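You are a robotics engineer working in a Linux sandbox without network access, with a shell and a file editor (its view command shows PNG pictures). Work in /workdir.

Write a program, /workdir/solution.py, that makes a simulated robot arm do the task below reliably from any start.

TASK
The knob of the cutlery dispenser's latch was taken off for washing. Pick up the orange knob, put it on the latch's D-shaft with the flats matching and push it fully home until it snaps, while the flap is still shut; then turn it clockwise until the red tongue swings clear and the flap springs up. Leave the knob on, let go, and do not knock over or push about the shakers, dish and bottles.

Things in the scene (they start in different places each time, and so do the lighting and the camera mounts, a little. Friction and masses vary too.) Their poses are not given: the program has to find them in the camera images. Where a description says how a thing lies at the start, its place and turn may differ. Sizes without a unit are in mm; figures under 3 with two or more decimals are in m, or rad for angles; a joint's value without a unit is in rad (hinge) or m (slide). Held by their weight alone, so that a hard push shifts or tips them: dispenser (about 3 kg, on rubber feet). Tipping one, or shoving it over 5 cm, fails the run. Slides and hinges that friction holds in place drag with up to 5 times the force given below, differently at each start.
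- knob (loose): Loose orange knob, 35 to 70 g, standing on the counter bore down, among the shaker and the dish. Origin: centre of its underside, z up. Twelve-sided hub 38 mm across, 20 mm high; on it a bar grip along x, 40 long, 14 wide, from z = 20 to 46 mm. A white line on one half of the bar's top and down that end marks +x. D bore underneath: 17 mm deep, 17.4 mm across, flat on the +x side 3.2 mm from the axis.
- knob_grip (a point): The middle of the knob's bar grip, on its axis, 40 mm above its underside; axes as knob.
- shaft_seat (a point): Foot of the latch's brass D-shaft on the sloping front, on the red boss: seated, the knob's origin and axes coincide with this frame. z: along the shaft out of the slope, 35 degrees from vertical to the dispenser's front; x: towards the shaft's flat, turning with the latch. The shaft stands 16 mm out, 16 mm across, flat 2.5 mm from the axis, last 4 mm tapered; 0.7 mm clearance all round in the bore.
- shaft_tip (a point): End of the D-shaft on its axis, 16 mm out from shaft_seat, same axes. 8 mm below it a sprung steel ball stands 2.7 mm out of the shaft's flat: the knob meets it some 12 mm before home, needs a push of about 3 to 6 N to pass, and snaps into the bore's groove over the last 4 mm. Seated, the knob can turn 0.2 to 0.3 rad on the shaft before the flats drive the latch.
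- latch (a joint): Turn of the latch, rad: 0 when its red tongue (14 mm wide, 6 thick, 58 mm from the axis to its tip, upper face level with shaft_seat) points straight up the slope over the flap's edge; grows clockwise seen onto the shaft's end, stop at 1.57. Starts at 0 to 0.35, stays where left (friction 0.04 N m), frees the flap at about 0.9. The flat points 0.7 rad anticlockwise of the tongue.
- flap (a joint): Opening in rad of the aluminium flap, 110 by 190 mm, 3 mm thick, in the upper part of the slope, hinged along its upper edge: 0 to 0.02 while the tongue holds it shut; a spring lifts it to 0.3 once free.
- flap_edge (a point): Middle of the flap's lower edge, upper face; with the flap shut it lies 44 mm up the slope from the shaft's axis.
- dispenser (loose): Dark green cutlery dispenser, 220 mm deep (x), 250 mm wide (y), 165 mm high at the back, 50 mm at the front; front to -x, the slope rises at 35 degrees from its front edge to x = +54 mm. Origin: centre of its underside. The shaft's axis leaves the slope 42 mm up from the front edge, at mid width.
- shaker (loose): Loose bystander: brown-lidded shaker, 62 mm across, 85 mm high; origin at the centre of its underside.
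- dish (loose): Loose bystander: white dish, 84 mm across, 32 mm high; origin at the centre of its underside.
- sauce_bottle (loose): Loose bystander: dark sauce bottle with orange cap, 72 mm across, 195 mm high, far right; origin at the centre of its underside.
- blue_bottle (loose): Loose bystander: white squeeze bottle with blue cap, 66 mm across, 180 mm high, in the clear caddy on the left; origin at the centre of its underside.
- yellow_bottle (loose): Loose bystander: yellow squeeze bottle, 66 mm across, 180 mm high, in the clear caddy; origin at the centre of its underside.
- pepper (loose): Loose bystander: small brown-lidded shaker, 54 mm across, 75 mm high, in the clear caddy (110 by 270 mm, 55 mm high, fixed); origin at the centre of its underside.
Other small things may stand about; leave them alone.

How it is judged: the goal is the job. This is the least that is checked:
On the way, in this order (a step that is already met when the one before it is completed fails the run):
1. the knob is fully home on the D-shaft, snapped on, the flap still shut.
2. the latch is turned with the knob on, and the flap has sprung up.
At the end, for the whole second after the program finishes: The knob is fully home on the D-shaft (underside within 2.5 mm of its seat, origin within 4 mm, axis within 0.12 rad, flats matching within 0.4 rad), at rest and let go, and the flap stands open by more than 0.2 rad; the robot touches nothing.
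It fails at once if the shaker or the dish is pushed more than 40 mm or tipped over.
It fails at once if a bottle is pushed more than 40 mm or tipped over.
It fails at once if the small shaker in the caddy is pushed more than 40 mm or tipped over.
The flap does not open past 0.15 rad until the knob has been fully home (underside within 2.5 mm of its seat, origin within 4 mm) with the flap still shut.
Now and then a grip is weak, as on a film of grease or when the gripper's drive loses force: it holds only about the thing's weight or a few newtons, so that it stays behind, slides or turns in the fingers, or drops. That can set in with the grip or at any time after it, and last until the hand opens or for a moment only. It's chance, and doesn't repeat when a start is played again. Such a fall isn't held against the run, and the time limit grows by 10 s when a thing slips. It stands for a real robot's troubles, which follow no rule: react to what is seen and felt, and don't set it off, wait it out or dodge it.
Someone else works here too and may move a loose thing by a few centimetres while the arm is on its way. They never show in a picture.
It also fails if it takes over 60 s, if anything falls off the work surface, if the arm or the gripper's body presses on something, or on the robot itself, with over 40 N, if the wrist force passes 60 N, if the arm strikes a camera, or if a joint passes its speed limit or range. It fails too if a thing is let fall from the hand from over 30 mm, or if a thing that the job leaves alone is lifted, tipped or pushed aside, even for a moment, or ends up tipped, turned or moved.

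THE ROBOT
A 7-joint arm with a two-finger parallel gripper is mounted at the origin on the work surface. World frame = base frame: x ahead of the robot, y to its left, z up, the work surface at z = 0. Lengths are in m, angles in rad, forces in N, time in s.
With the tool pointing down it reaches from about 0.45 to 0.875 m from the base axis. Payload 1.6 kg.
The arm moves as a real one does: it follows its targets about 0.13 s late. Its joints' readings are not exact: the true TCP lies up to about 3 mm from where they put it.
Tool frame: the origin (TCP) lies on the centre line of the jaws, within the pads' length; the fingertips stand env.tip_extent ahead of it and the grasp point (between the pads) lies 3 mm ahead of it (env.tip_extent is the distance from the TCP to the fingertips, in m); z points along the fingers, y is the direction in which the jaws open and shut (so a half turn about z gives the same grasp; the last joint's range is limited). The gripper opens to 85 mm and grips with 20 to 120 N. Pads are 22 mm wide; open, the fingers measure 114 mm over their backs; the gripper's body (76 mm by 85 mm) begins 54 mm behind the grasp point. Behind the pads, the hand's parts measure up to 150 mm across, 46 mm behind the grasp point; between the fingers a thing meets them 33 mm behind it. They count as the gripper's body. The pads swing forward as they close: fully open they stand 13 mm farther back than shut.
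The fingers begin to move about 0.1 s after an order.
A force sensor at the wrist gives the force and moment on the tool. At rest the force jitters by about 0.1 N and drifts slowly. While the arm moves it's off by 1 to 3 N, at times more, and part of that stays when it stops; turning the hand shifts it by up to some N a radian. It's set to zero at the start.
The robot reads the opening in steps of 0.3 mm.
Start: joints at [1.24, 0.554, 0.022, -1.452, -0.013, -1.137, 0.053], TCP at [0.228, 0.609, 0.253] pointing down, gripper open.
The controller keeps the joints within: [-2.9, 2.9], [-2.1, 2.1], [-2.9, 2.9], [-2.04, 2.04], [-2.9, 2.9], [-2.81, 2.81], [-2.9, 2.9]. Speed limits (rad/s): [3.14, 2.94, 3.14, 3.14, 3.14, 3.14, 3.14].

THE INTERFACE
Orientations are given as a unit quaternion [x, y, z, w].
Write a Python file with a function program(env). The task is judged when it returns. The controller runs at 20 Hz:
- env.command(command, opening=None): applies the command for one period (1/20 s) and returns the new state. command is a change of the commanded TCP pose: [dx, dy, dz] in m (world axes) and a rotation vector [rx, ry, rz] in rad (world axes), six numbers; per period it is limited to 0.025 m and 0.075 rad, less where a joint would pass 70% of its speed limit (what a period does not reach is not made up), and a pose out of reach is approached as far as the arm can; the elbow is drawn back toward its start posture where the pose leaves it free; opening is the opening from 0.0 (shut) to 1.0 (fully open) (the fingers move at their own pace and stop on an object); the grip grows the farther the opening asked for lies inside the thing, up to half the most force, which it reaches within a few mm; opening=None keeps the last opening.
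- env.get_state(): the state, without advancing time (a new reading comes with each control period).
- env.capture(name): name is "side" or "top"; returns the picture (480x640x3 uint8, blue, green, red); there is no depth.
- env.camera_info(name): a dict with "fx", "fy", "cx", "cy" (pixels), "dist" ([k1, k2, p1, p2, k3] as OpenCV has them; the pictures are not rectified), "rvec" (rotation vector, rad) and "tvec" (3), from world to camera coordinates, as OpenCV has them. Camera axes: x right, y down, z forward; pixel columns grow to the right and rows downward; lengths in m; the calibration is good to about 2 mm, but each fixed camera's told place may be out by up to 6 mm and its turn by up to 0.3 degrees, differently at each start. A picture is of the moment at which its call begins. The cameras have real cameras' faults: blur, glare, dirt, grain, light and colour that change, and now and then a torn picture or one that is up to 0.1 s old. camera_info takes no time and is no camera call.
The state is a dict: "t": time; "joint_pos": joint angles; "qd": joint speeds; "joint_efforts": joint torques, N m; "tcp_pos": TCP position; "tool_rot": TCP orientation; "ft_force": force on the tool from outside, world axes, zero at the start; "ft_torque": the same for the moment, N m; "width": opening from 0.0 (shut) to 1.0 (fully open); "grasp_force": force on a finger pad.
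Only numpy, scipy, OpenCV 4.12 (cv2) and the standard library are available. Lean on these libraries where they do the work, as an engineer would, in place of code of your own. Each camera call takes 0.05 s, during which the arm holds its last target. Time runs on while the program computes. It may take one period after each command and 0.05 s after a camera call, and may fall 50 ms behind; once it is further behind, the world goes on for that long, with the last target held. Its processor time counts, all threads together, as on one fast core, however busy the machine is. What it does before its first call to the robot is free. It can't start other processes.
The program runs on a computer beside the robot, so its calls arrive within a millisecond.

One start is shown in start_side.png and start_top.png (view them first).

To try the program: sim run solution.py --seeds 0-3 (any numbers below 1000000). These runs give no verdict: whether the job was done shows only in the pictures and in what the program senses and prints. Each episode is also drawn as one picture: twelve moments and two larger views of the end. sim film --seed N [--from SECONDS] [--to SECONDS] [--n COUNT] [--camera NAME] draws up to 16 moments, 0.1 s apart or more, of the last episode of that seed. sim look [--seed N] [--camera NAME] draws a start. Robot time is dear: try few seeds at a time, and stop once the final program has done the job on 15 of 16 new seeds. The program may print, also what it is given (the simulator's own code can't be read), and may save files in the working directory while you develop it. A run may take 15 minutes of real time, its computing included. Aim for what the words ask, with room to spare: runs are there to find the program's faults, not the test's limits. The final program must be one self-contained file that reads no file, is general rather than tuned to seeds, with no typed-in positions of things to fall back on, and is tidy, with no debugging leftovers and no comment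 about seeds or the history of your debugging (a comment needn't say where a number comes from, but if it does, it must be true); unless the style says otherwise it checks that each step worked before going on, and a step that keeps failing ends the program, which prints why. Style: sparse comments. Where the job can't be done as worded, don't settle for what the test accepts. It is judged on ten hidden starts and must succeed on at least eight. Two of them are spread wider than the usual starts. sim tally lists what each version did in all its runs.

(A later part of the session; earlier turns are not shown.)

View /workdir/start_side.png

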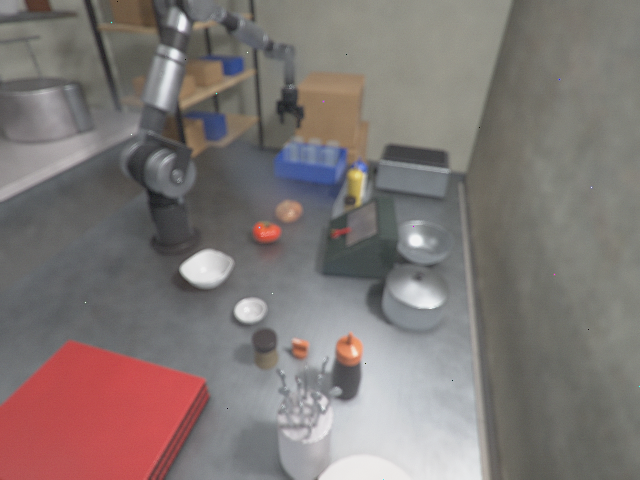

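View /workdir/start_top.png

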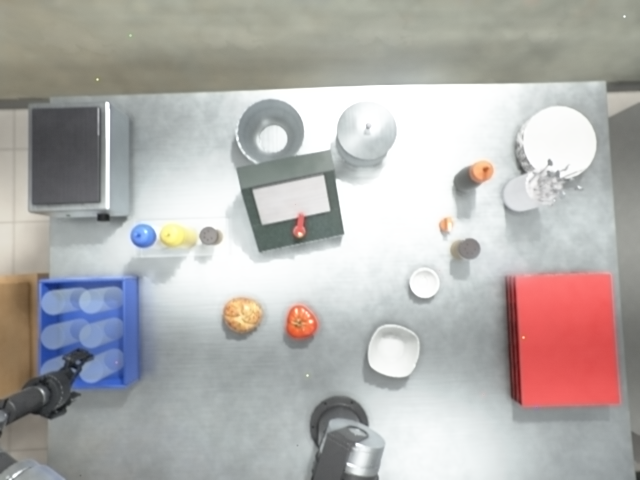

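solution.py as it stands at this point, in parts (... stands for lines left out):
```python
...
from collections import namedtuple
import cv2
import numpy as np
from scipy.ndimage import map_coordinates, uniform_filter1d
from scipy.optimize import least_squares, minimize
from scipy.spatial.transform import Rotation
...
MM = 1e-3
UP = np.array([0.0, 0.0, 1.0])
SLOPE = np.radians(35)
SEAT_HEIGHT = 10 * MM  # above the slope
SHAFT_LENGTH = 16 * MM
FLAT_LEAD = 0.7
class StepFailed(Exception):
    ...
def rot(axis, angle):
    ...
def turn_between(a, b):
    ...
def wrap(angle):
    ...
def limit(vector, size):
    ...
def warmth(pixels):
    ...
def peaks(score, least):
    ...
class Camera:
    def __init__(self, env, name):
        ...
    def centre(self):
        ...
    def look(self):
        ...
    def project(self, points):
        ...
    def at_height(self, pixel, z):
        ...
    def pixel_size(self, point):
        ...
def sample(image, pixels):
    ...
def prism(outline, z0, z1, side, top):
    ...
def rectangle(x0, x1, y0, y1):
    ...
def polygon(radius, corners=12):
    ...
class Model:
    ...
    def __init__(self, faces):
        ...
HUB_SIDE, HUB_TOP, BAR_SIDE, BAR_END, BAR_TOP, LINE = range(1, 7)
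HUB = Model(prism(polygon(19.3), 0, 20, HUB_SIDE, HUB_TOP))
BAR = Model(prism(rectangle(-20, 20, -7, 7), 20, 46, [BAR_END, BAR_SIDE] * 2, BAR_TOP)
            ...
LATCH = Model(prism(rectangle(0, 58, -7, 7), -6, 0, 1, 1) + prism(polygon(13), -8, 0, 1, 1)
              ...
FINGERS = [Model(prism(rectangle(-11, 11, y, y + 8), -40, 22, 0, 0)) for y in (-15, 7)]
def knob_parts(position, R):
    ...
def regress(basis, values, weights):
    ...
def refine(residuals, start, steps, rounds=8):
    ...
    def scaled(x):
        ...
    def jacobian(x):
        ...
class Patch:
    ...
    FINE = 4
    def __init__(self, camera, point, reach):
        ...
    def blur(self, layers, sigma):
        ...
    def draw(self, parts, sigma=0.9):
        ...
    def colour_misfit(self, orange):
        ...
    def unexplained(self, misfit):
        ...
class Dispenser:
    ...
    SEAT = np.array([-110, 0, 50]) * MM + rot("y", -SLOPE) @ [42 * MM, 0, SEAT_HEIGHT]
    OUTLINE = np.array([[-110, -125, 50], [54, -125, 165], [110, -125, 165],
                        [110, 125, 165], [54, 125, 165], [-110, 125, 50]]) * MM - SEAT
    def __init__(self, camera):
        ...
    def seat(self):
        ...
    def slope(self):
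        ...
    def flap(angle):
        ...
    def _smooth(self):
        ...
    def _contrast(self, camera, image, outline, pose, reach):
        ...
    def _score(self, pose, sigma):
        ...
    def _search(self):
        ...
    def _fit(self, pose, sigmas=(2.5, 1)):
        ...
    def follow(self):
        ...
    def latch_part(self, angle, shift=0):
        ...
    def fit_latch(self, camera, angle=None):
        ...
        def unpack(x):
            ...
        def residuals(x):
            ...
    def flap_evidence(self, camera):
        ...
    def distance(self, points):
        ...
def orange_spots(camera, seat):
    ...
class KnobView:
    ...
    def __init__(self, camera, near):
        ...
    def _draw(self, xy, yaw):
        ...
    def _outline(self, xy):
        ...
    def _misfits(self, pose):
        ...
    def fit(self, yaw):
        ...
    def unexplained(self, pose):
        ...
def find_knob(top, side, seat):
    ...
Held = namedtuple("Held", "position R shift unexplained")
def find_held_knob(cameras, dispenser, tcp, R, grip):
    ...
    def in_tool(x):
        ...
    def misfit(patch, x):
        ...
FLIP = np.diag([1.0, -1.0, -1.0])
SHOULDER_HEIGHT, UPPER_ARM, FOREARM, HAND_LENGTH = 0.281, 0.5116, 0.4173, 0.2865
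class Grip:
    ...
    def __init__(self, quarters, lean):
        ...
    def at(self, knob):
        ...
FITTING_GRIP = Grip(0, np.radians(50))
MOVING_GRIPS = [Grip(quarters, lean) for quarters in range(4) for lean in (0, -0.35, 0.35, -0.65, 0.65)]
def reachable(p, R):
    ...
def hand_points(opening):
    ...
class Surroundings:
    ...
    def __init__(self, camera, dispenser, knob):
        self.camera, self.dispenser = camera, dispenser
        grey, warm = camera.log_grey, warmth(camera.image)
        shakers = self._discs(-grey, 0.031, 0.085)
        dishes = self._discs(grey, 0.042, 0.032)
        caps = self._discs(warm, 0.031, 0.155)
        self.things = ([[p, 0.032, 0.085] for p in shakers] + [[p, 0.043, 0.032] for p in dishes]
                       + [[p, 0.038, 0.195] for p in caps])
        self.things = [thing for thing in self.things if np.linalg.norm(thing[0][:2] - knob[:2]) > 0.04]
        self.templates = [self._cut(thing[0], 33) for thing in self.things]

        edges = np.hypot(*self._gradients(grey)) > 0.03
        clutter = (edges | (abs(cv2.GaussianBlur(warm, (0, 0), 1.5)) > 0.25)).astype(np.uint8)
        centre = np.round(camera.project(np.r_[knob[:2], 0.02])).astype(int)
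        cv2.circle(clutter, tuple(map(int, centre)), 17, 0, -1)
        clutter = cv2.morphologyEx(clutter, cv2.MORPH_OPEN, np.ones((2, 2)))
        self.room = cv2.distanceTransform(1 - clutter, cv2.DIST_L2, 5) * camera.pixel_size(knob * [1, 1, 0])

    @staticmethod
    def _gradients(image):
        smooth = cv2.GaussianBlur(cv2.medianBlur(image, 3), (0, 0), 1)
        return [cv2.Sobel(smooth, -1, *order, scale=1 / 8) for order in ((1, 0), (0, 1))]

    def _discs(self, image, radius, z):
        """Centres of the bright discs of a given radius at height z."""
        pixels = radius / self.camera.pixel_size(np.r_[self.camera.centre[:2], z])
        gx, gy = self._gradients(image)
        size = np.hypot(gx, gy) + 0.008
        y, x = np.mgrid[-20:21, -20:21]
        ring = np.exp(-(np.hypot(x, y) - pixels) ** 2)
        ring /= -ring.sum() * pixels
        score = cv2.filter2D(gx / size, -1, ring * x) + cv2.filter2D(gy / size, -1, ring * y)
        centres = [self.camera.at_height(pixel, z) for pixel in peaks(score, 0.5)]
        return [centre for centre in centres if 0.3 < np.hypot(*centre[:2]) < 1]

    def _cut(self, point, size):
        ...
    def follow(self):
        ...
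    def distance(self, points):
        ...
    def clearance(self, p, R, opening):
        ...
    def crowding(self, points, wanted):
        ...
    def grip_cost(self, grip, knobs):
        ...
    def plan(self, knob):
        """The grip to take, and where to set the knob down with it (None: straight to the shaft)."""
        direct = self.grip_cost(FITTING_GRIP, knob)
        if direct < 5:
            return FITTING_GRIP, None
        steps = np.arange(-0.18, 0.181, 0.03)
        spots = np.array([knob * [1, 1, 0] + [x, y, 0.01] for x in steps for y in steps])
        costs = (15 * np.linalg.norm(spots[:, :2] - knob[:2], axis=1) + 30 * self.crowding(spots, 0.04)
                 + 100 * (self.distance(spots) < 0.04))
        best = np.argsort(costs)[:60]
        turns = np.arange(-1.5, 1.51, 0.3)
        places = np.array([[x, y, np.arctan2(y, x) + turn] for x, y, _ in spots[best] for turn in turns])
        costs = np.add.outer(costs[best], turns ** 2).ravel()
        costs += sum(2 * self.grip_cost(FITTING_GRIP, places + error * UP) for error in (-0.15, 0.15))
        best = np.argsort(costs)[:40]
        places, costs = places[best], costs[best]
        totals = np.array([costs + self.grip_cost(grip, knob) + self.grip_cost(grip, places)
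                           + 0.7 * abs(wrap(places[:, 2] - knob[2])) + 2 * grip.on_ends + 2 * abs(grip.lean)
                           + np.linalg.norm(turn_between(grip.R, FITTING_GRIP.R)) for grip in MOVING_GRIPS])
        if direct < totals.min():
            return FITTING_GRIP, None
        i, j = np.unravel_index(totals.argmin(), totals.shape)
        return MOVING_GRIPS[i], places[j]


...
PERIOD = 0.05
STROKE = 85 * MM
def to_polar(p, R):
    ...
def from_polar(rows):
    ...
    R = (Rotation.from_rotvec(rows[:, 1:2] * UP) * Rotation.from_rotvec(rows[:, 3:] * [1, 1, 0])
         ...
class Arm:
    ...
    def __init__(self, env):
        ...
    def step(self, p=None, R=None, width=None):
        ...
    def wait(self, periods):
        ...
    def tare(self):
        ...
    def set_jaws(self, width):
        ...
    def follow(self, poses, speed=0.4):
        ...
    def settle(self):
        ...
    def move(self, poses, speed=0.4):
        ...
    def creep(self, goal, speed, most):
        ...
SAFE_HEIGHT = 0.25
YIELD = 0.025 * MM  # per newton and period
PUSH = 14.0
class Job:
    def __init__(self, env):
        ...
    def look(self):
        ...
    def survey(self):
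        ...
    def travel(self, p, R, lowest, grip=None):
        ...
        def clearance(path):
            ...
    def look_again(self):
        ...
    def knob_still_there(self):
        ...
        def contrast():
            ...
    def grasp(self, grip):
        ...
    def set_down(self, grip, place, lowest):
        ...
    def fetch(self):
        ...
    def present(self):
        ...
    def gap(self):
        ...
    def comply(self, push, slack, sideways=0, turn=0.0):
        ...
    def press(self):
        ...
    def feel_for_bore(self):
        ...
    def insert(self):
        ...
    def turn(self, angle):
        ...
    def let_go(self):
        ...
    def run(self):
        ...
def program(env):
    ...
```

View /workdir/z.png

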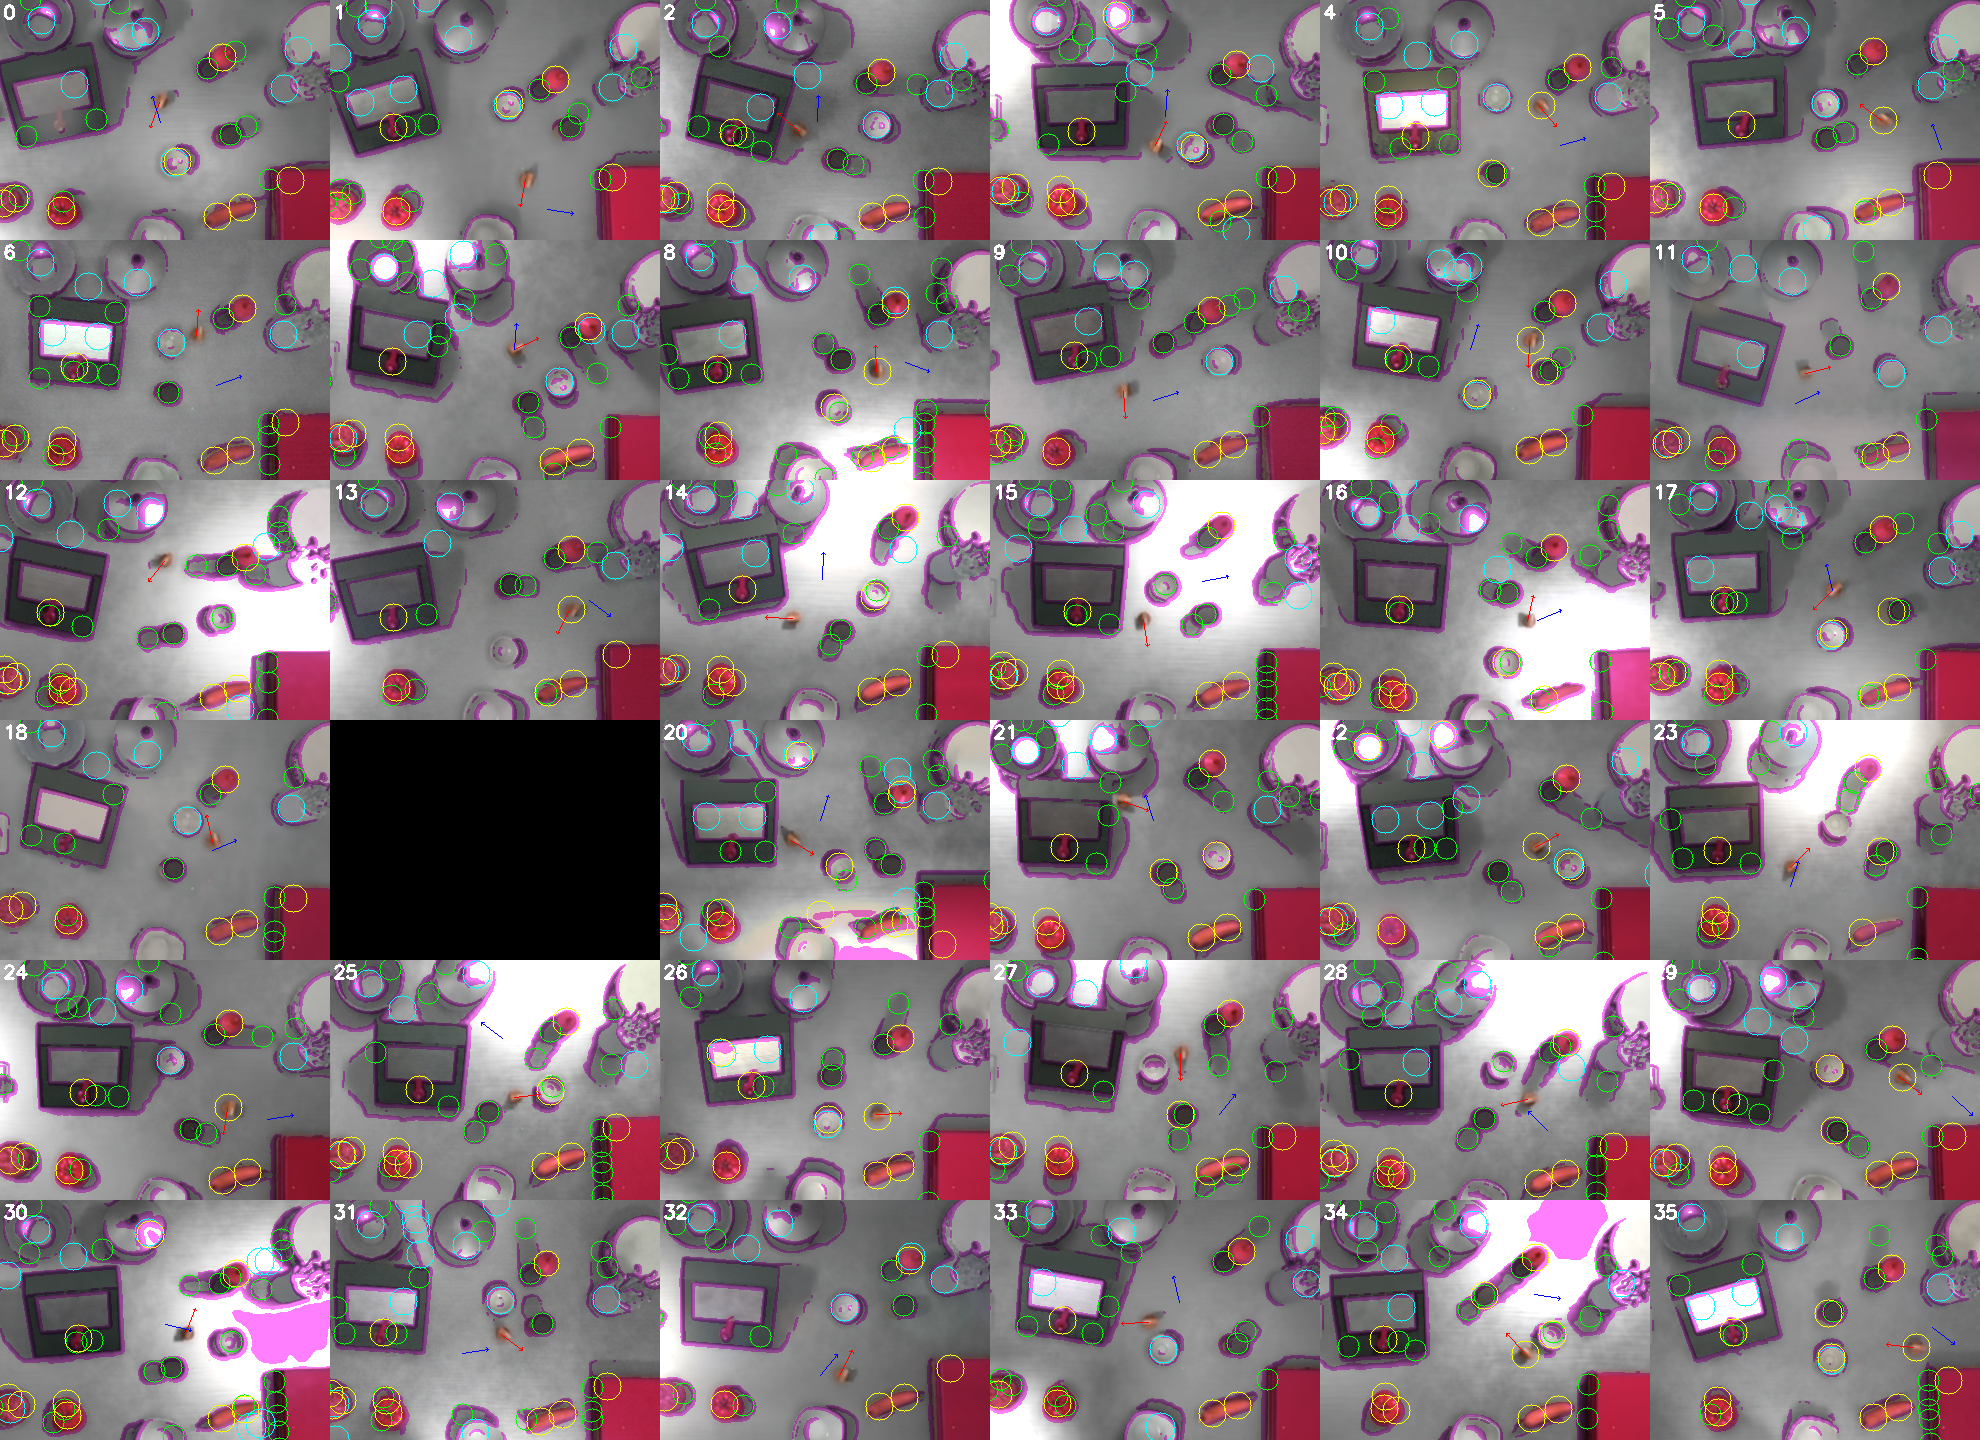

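```bash
cd /workdir; cat > ed.py <<'E'
def edit(pairs,f='solution.py'):
    s=open(f).read()
    for p in pairs:
        if len(p)==2:
            assert s.count(p[0])==1,(s.count(p[0]),p[0]);s=s.replace(*p)
        else:
            i=s.index(p[0]);j=s.index(p[1],i) if p[1] else len(s);s=s[:i]+p[2]+s[j:]
    open(f,'w').write(s)
E
python3 - <<'E'
from ed import edit
edit([('        shakers = self._discs','        centre = np.round(camera.project(np.r_[knob','''        self.things = []
        self._add(knob, self._discs(warm, 0.031, 0.155, 0.03), 0.038, 0.195)  # sauce bottle
        self._add(knob, self._discs(-grey, 0.031, 0.085, 0.03), 0.032, 0.085)  # shaker
        self._add(knob, self._discs(grey, 0.041, 0.032, 0.01, bright=False), 0.043, 0.032)  # dish
        self.templates = [self._cut(thing[0], 33) for thing in self.things]

        edges = np.hypot(*self._gradients(grey)) > 0.025
        coloured = abs(cv2.GaussianBlur(warm / np.exp(grey), (0, 0), 1.5)) > 0.22
        clutter = (edges | coloured).astype(np.uint8)
'''),
('    def _discs','    def _cut','''    def _discs(self, image, radius, z, faint, bright=True):
        """Centres of the round outlines of a given radius at height z, the best first."""
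        pixels = radius / self.camera.pixel_size(np.r_[self.camera.centre[:2], z])
        gx, gy = self._gradients(image)
        size = np.hypot(gx, gy) + faint
        gx, gy = gx / size, gy / size
        y, x = np.mgrid[-20:21, -20:21] / pixels
        ring = np.exp(-((np.hypot(x, y) - 1) * pixels) ** 2)
        terms = [(gx * gx - gy * gy, x * x - y * y), (2 * gx * gy, 2 * x * y)] + bright * [(gx, -x), (gy, -y)]
        score = sum(cv2.filter2D(field, -1, shape * ring / ring.sum()) for field, shape in terms) * 2 / len(terms)
        found = sorted(peaks(score, 0.15), key=lambda pixel: -score[pixel[1], pixel[0]])
        return (self.camera.at_height(pixel, z) for pixel in found)

    def _add(self, knob, centres, radius, height):
        for centre in centres:
            apart = np.linalg.norm(self.camera.project(centre) - self.camera.project(np.r_[knob[:2], 0.025]))
            if apart > 12 and np.linalg.norm(centre[:2] - knob[:2]) < 0.45 and self.distance(centre) > 0.02:
                self.things.append([centre, radius, height])
                return

'''),
("""                 + 100 * (self.distance(spots) < 0.04))""","""                 + 6 * np.linalg.norm(spots - self.dispenser.seat, axis=1) + 100 * (self.distance(spots) < 0.04))"""),
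("self.distance(centre) > 0.02","self.distance(centre * [1, 1, 0]) > 0.02"),
])
E
OMP_NUM_THREADS=1 python3 t3.py; cat > a4.py <<'E'
exec(open('t3.py').read().split('T=[]')[0])
j=Job(Env(19));j.look();d=Dispenser(j.top);print(orange_spots(j.top,d.seat))
im=cv2.GaussianBlur(j.top.image,(0,0),2);print(im[241,475],im[241,460]);p=j.top.at_height((475,241),.025)
v=KnobView(j.top,p)
for y in range(8):
    c,f=v.fit(y*.785);print(c,f,v.unexplained(f),KnobView(j.side,p).fit(f[2]))
E
python3 a4.py
```

View /workdir/z.png

```text
0 [0.547 0.107 0.196] 0.17 [ 0.624 -0.184  2.75 ] t 0.75 0.02 3 direct 100.0 clr 51 (1, 0, array([-0.09,  0.03,  0.02]), '0.0 0.0 0.0')
1 [0.527 0.113 0.265] 0.12 [ 0.384 -0.274  2.914] t 0.70 0.03 3 direct 100.1 clr 74 (1, 0.35, array([ 0.   ,  0.03 , -1.165]), '0.0 0.0 0.0')
2 [ 0.518  0.081 -0.246] 0.23 [ 0.547 -0.122  0.899] t 0.70 0.02 3 direct 296.9 clr 22 (0, 0, array([ 0.03 , -0.09 ,  0.247]), '0.6 0.0 0.1')
3 [0.495 0.046 0.052] 0.06 [ 0.478 -0.176 -0.422] t 0.66 0.03 3 direct 149.1 clr 20 (0, 0.35, array([-0.15 , -0.06 , -0.924]), '1.3 0.0 0.0')
4 [0.503 0.032 0.068] 0.10 [ 0.622 -0.347  3.833] t 0.67 0.00 3 direct 0.1 clr 23 
5 [0.519 0.024 0.073] 0.35 [ 0.553 -0.401  0.904] t 0.80 0.02 3 direct 84.1 clr 63 (0, 0, array([-0.06 ,  0.   , -1.283]), '0.0 0.0 0.0')
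6 [ 0.53   0.069 -0.072] 0.36 [ 0.652 -0.298 -0.063] t 0.69 0.02 3 direct 234.5 clr 22 (1, 0.35, array([-0.15 , -0.03 , -1.478]), '0.4 0.0 0.0')
7 [ 0.537  0.131 -0.158] 0.13 [ 0.608 -0.229  5.174] t 0.69 0.02 3 direct 355.9 clr 51 (0, 0, array([ 0.  ,  0.  , -0.36]), '0.0 0.0 0.0')
8 [0.517 0.113 0.17 ] 0.30 [ 0.541 -0.366  0.033] t 0.62 0.02 3 direct 356.0 clr 29 (0, 0, array([-0.06,  0.03, -1.21]), '0.0 0.0 0.0')
9 [0.566 0.047 0.166] 0.26 [ 0.481 -0.097  3.168] t 0.85 0.02 3 direct 100.5 clr 29 (1, 0.35, array([-0.03 ,  0.   , -1.412]), '0.0 0.1 0.0')
10 [ 0.533  0.06  -0.141] 0.17 [ 0.612 -0.341  3.095] t 0.68 0.03 3 direct 83.3 clr 16 (2, 0, array([-0.03,  0.06,  0.15]), '4.5 0.0 0.0')
11 [ 0.495  0.102 -0.274] 0.06 [ 0.527 -0.149  4.915] t 0.65 0.02 3 direct 41.7 clr 42 (0, 0, array([-0.06 , -0.03 , -1.566]), '0.0 0.0 0.4')
12 [ 0.51   0.144 -0.197] 0.13 [ 0.689 -0.197  2.467] t 0.74 0.00 3 direct 1.2 clr 21 
13 [0.496 0.116 0.181] 0.20 [ 0.53  -0.416  2.62 ] t 0.71 0.02 3 direct 100.0 clr 51 (2, 0, array([ 0.   ,  0.   , -1.566]), '0.0 0.0 0.0')
14 [0.554 0.054 0.223] 0.23 [ 0.493 -0.099  1.558] t 0.70 0.02 3 direct 36.5 clr 23 (0, 0, array([ 0.06, -0.09, -0.03]), '0.2 0.0 0.0')
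15 [ 0.503  0.062 -0.027] 0.09 [ 0.502 -0.14   3.319] t 0.65 0.02 3 direct 100.0 clr 27 (1, 0.35, array([-0.09, -0.03, -1.59]), '0.5 0.0 0.0')
16 [ 0.53   0.076 -0.089] 0.22 [ 0.509 -0.308  6.034] t 0.64 0.02 3 direct 355.5 clr 31 (1, 0, array([ 0.   ,  0.   , -1.444]), '0.0 0.0 0.0')
17 [0.529 0.1   0.069] 0.11 [ 0.586 -0.22   2.37 ] t 0.77 0.03 3 direct 100.0 clr 52 (2, 0, array([ 0.   ,  0.   , -1.559]), '0.0 0.0 0.0')
18 [ 0.524  0.124 -0.25 ] 0.31 [ 0.553 -0.317  0.242] t 0.75 0.03 3 direct 305.1 clr 25 (0, 0, array([-0.03 ,  0.   , -1.144]), '0.0 0.0 0.5')
19 the knob is not in view
20 [0.51  0.071 0.015] 0.14 [ 0.554 -0.115  4.15 ] t 0.72 0.00 3 direct 3.6 clr 29 
21 [ 0.538  0.068 -0.052] 0.11 [ 0.699 -0.115  4.347] t 0.65 0.00 3 direct 1.1 clr 21 
22 [0.516 0.041 0.082] 0.18 [ 0.541 -0.324  5.166] t 0.79 0.00 3 direct 0.7 clr 42 
23 [0.495 0.095 0.07 ] 0.23 [ 0.473 -0.126  5.52 ] t 0.62 0.03 3 direct 94.2 clr 50 (0, 0.35, array([-0.06 ,  0.03 , -0.828]), '0.2 0.0 0.5')
24 [0.509 0.078 0.007] 0.21 [ 0.493 -0.353  2.996] t 0.70 0.03 3 direct 100.6 clr 53 (2, 0, array([ 0.   ,  0.   , -1.521]), '0.0 0.0 0.0')
25 [ 0.495  0.036 -0.074] 0.02 [ 0.487 -0.253  4.786] t 0.82 0.03 3 direct 9.3 clr 28 (0, 0, array([ 0.09 ,  0.03 , -0.068]), '0.0 0.0 0.0')
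26 [0.522 0.045 0.12 ] 0.28 [ 0.455 -0.342  4.783] t 0.76 0.00 3 direct 1.4 clr 93 
27 [ 0.551  0.067 -0.104] 0.34 [ 0.64  -0.261  3.17 ] t 0.64 0.03 3 direct 106.4 clr 20 (0, 0.35, array([-0.12 , -0.06 , -1.453]), '1.5 0.0 0.0')
28 [0.516 0.09  0.049] 0.27 [ 0.525 -0.301  1.809] t 0.71 0.03 3 direct 119.4 clr 39 (0, 0, array([-0.06 , -0.03 , -1.519]), '0.0 0.0 0.0')
29 [ 0.492  0.092 -0.137] 0.06 [ 0.568 -0.421  3.988] t 0.70 0.00 3 direct 0.3 clr 54 
30 [0.501 0.067 0.058] 0.27 [ 0.528 -0.254 -0.394] t 0.89 0.03 3 direct 357.9 clr 39 (0, 0, array([ 0.06 ,  0.09 , -0.273]), '0.0 0.0 0.0')
31 [ 0.527  0.133 -0.049] 0.28 [ 0.551 -0.232  4.051] t 0.64 0.03 3 direct 81.5 clr 23 (1, 0, array([-0.09 ,  0.03 , -1.313]), '0.3 0.0 0.0')
32 [ 0.5    0.105 -0.107] 0.27 [ 0.378 -0.229  5.801] t 0.70 0.03 3 direct 39.0 clr 86 (0, 0.35, array([-0.03 ,  0.   , -0.582]), '0.0 0.0 0.0')
33 [ 0.525  0.1   -0.149] 0.22 [ 0.543 -0.156  1.635] t 0.74 0.03 3 direct 31.6 clr 27 (3, 0, array([ 0.06 ,  0.   , -0.253]), '0.0 0.0 0.0')
34 [0.487 0.106 0.092] 0.18 [ 0.476 -0.322  0.764] t 0.67 0.03 3 direct 8.3 clr 14 
35 [0.519 0.055 0.268] 0.05 [ 0.483 -0.474  1.437] t 0.71 0.00 3 direct 0.0 clr 60 
[array([0.557, 0.335, 0.025])]
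[1.125 1.154 1.363] [2.468 2.484 2.495]
3.431954749498085 [ 0.548 -0.441  0.454] 0.41940231706342906 (np.float64(6.9111376321505595), array([ 0.541, -0.445,  1.057]))
3.212940123208691 [ 0.548 -0.44   0.525] 0.4724805628663607 (np.float64(6.922990287956129), array([ 0.541, -0.446,  1.077]))
4.94200000151818 [ 0.545 -0.44   1.292] 0.6868718262529887 (np.float64(6.933717400523793), array([ 0.541, -0.445,  1.089]))
4.9089479921999875 [ 0.544 -0.441  2.517] 0.4289722349290663 (np.float64(8.413852173094034), array([ 0.541, -0.444,  2.478]))
3.046196864445461 [ 0.547 -0.44   3.692] 0.3325815007740796 (np.float64(5.765822920397684), array([ 0.542, -0.447,  3.804]))
2.9783572200229083 [ 0.547 -0.44   3.72 ] 0.32872503690488664 (np.float64(5.672797423902785), array([ 0.542, -0.447,  3.79 ]))
4.024978477392968 [ 0.546 -0.443  4.863] 0.31342381046736073 (np.float64(5.718874341283026), array([ 0.542, -0.448,  3.806]))
4.323371101063312 [ 0.546 -0.442  5.328] 0.31902701718644183 (np.float64(8.799226181828129), array([ 0.54 , -0.443,  5.191]))
```

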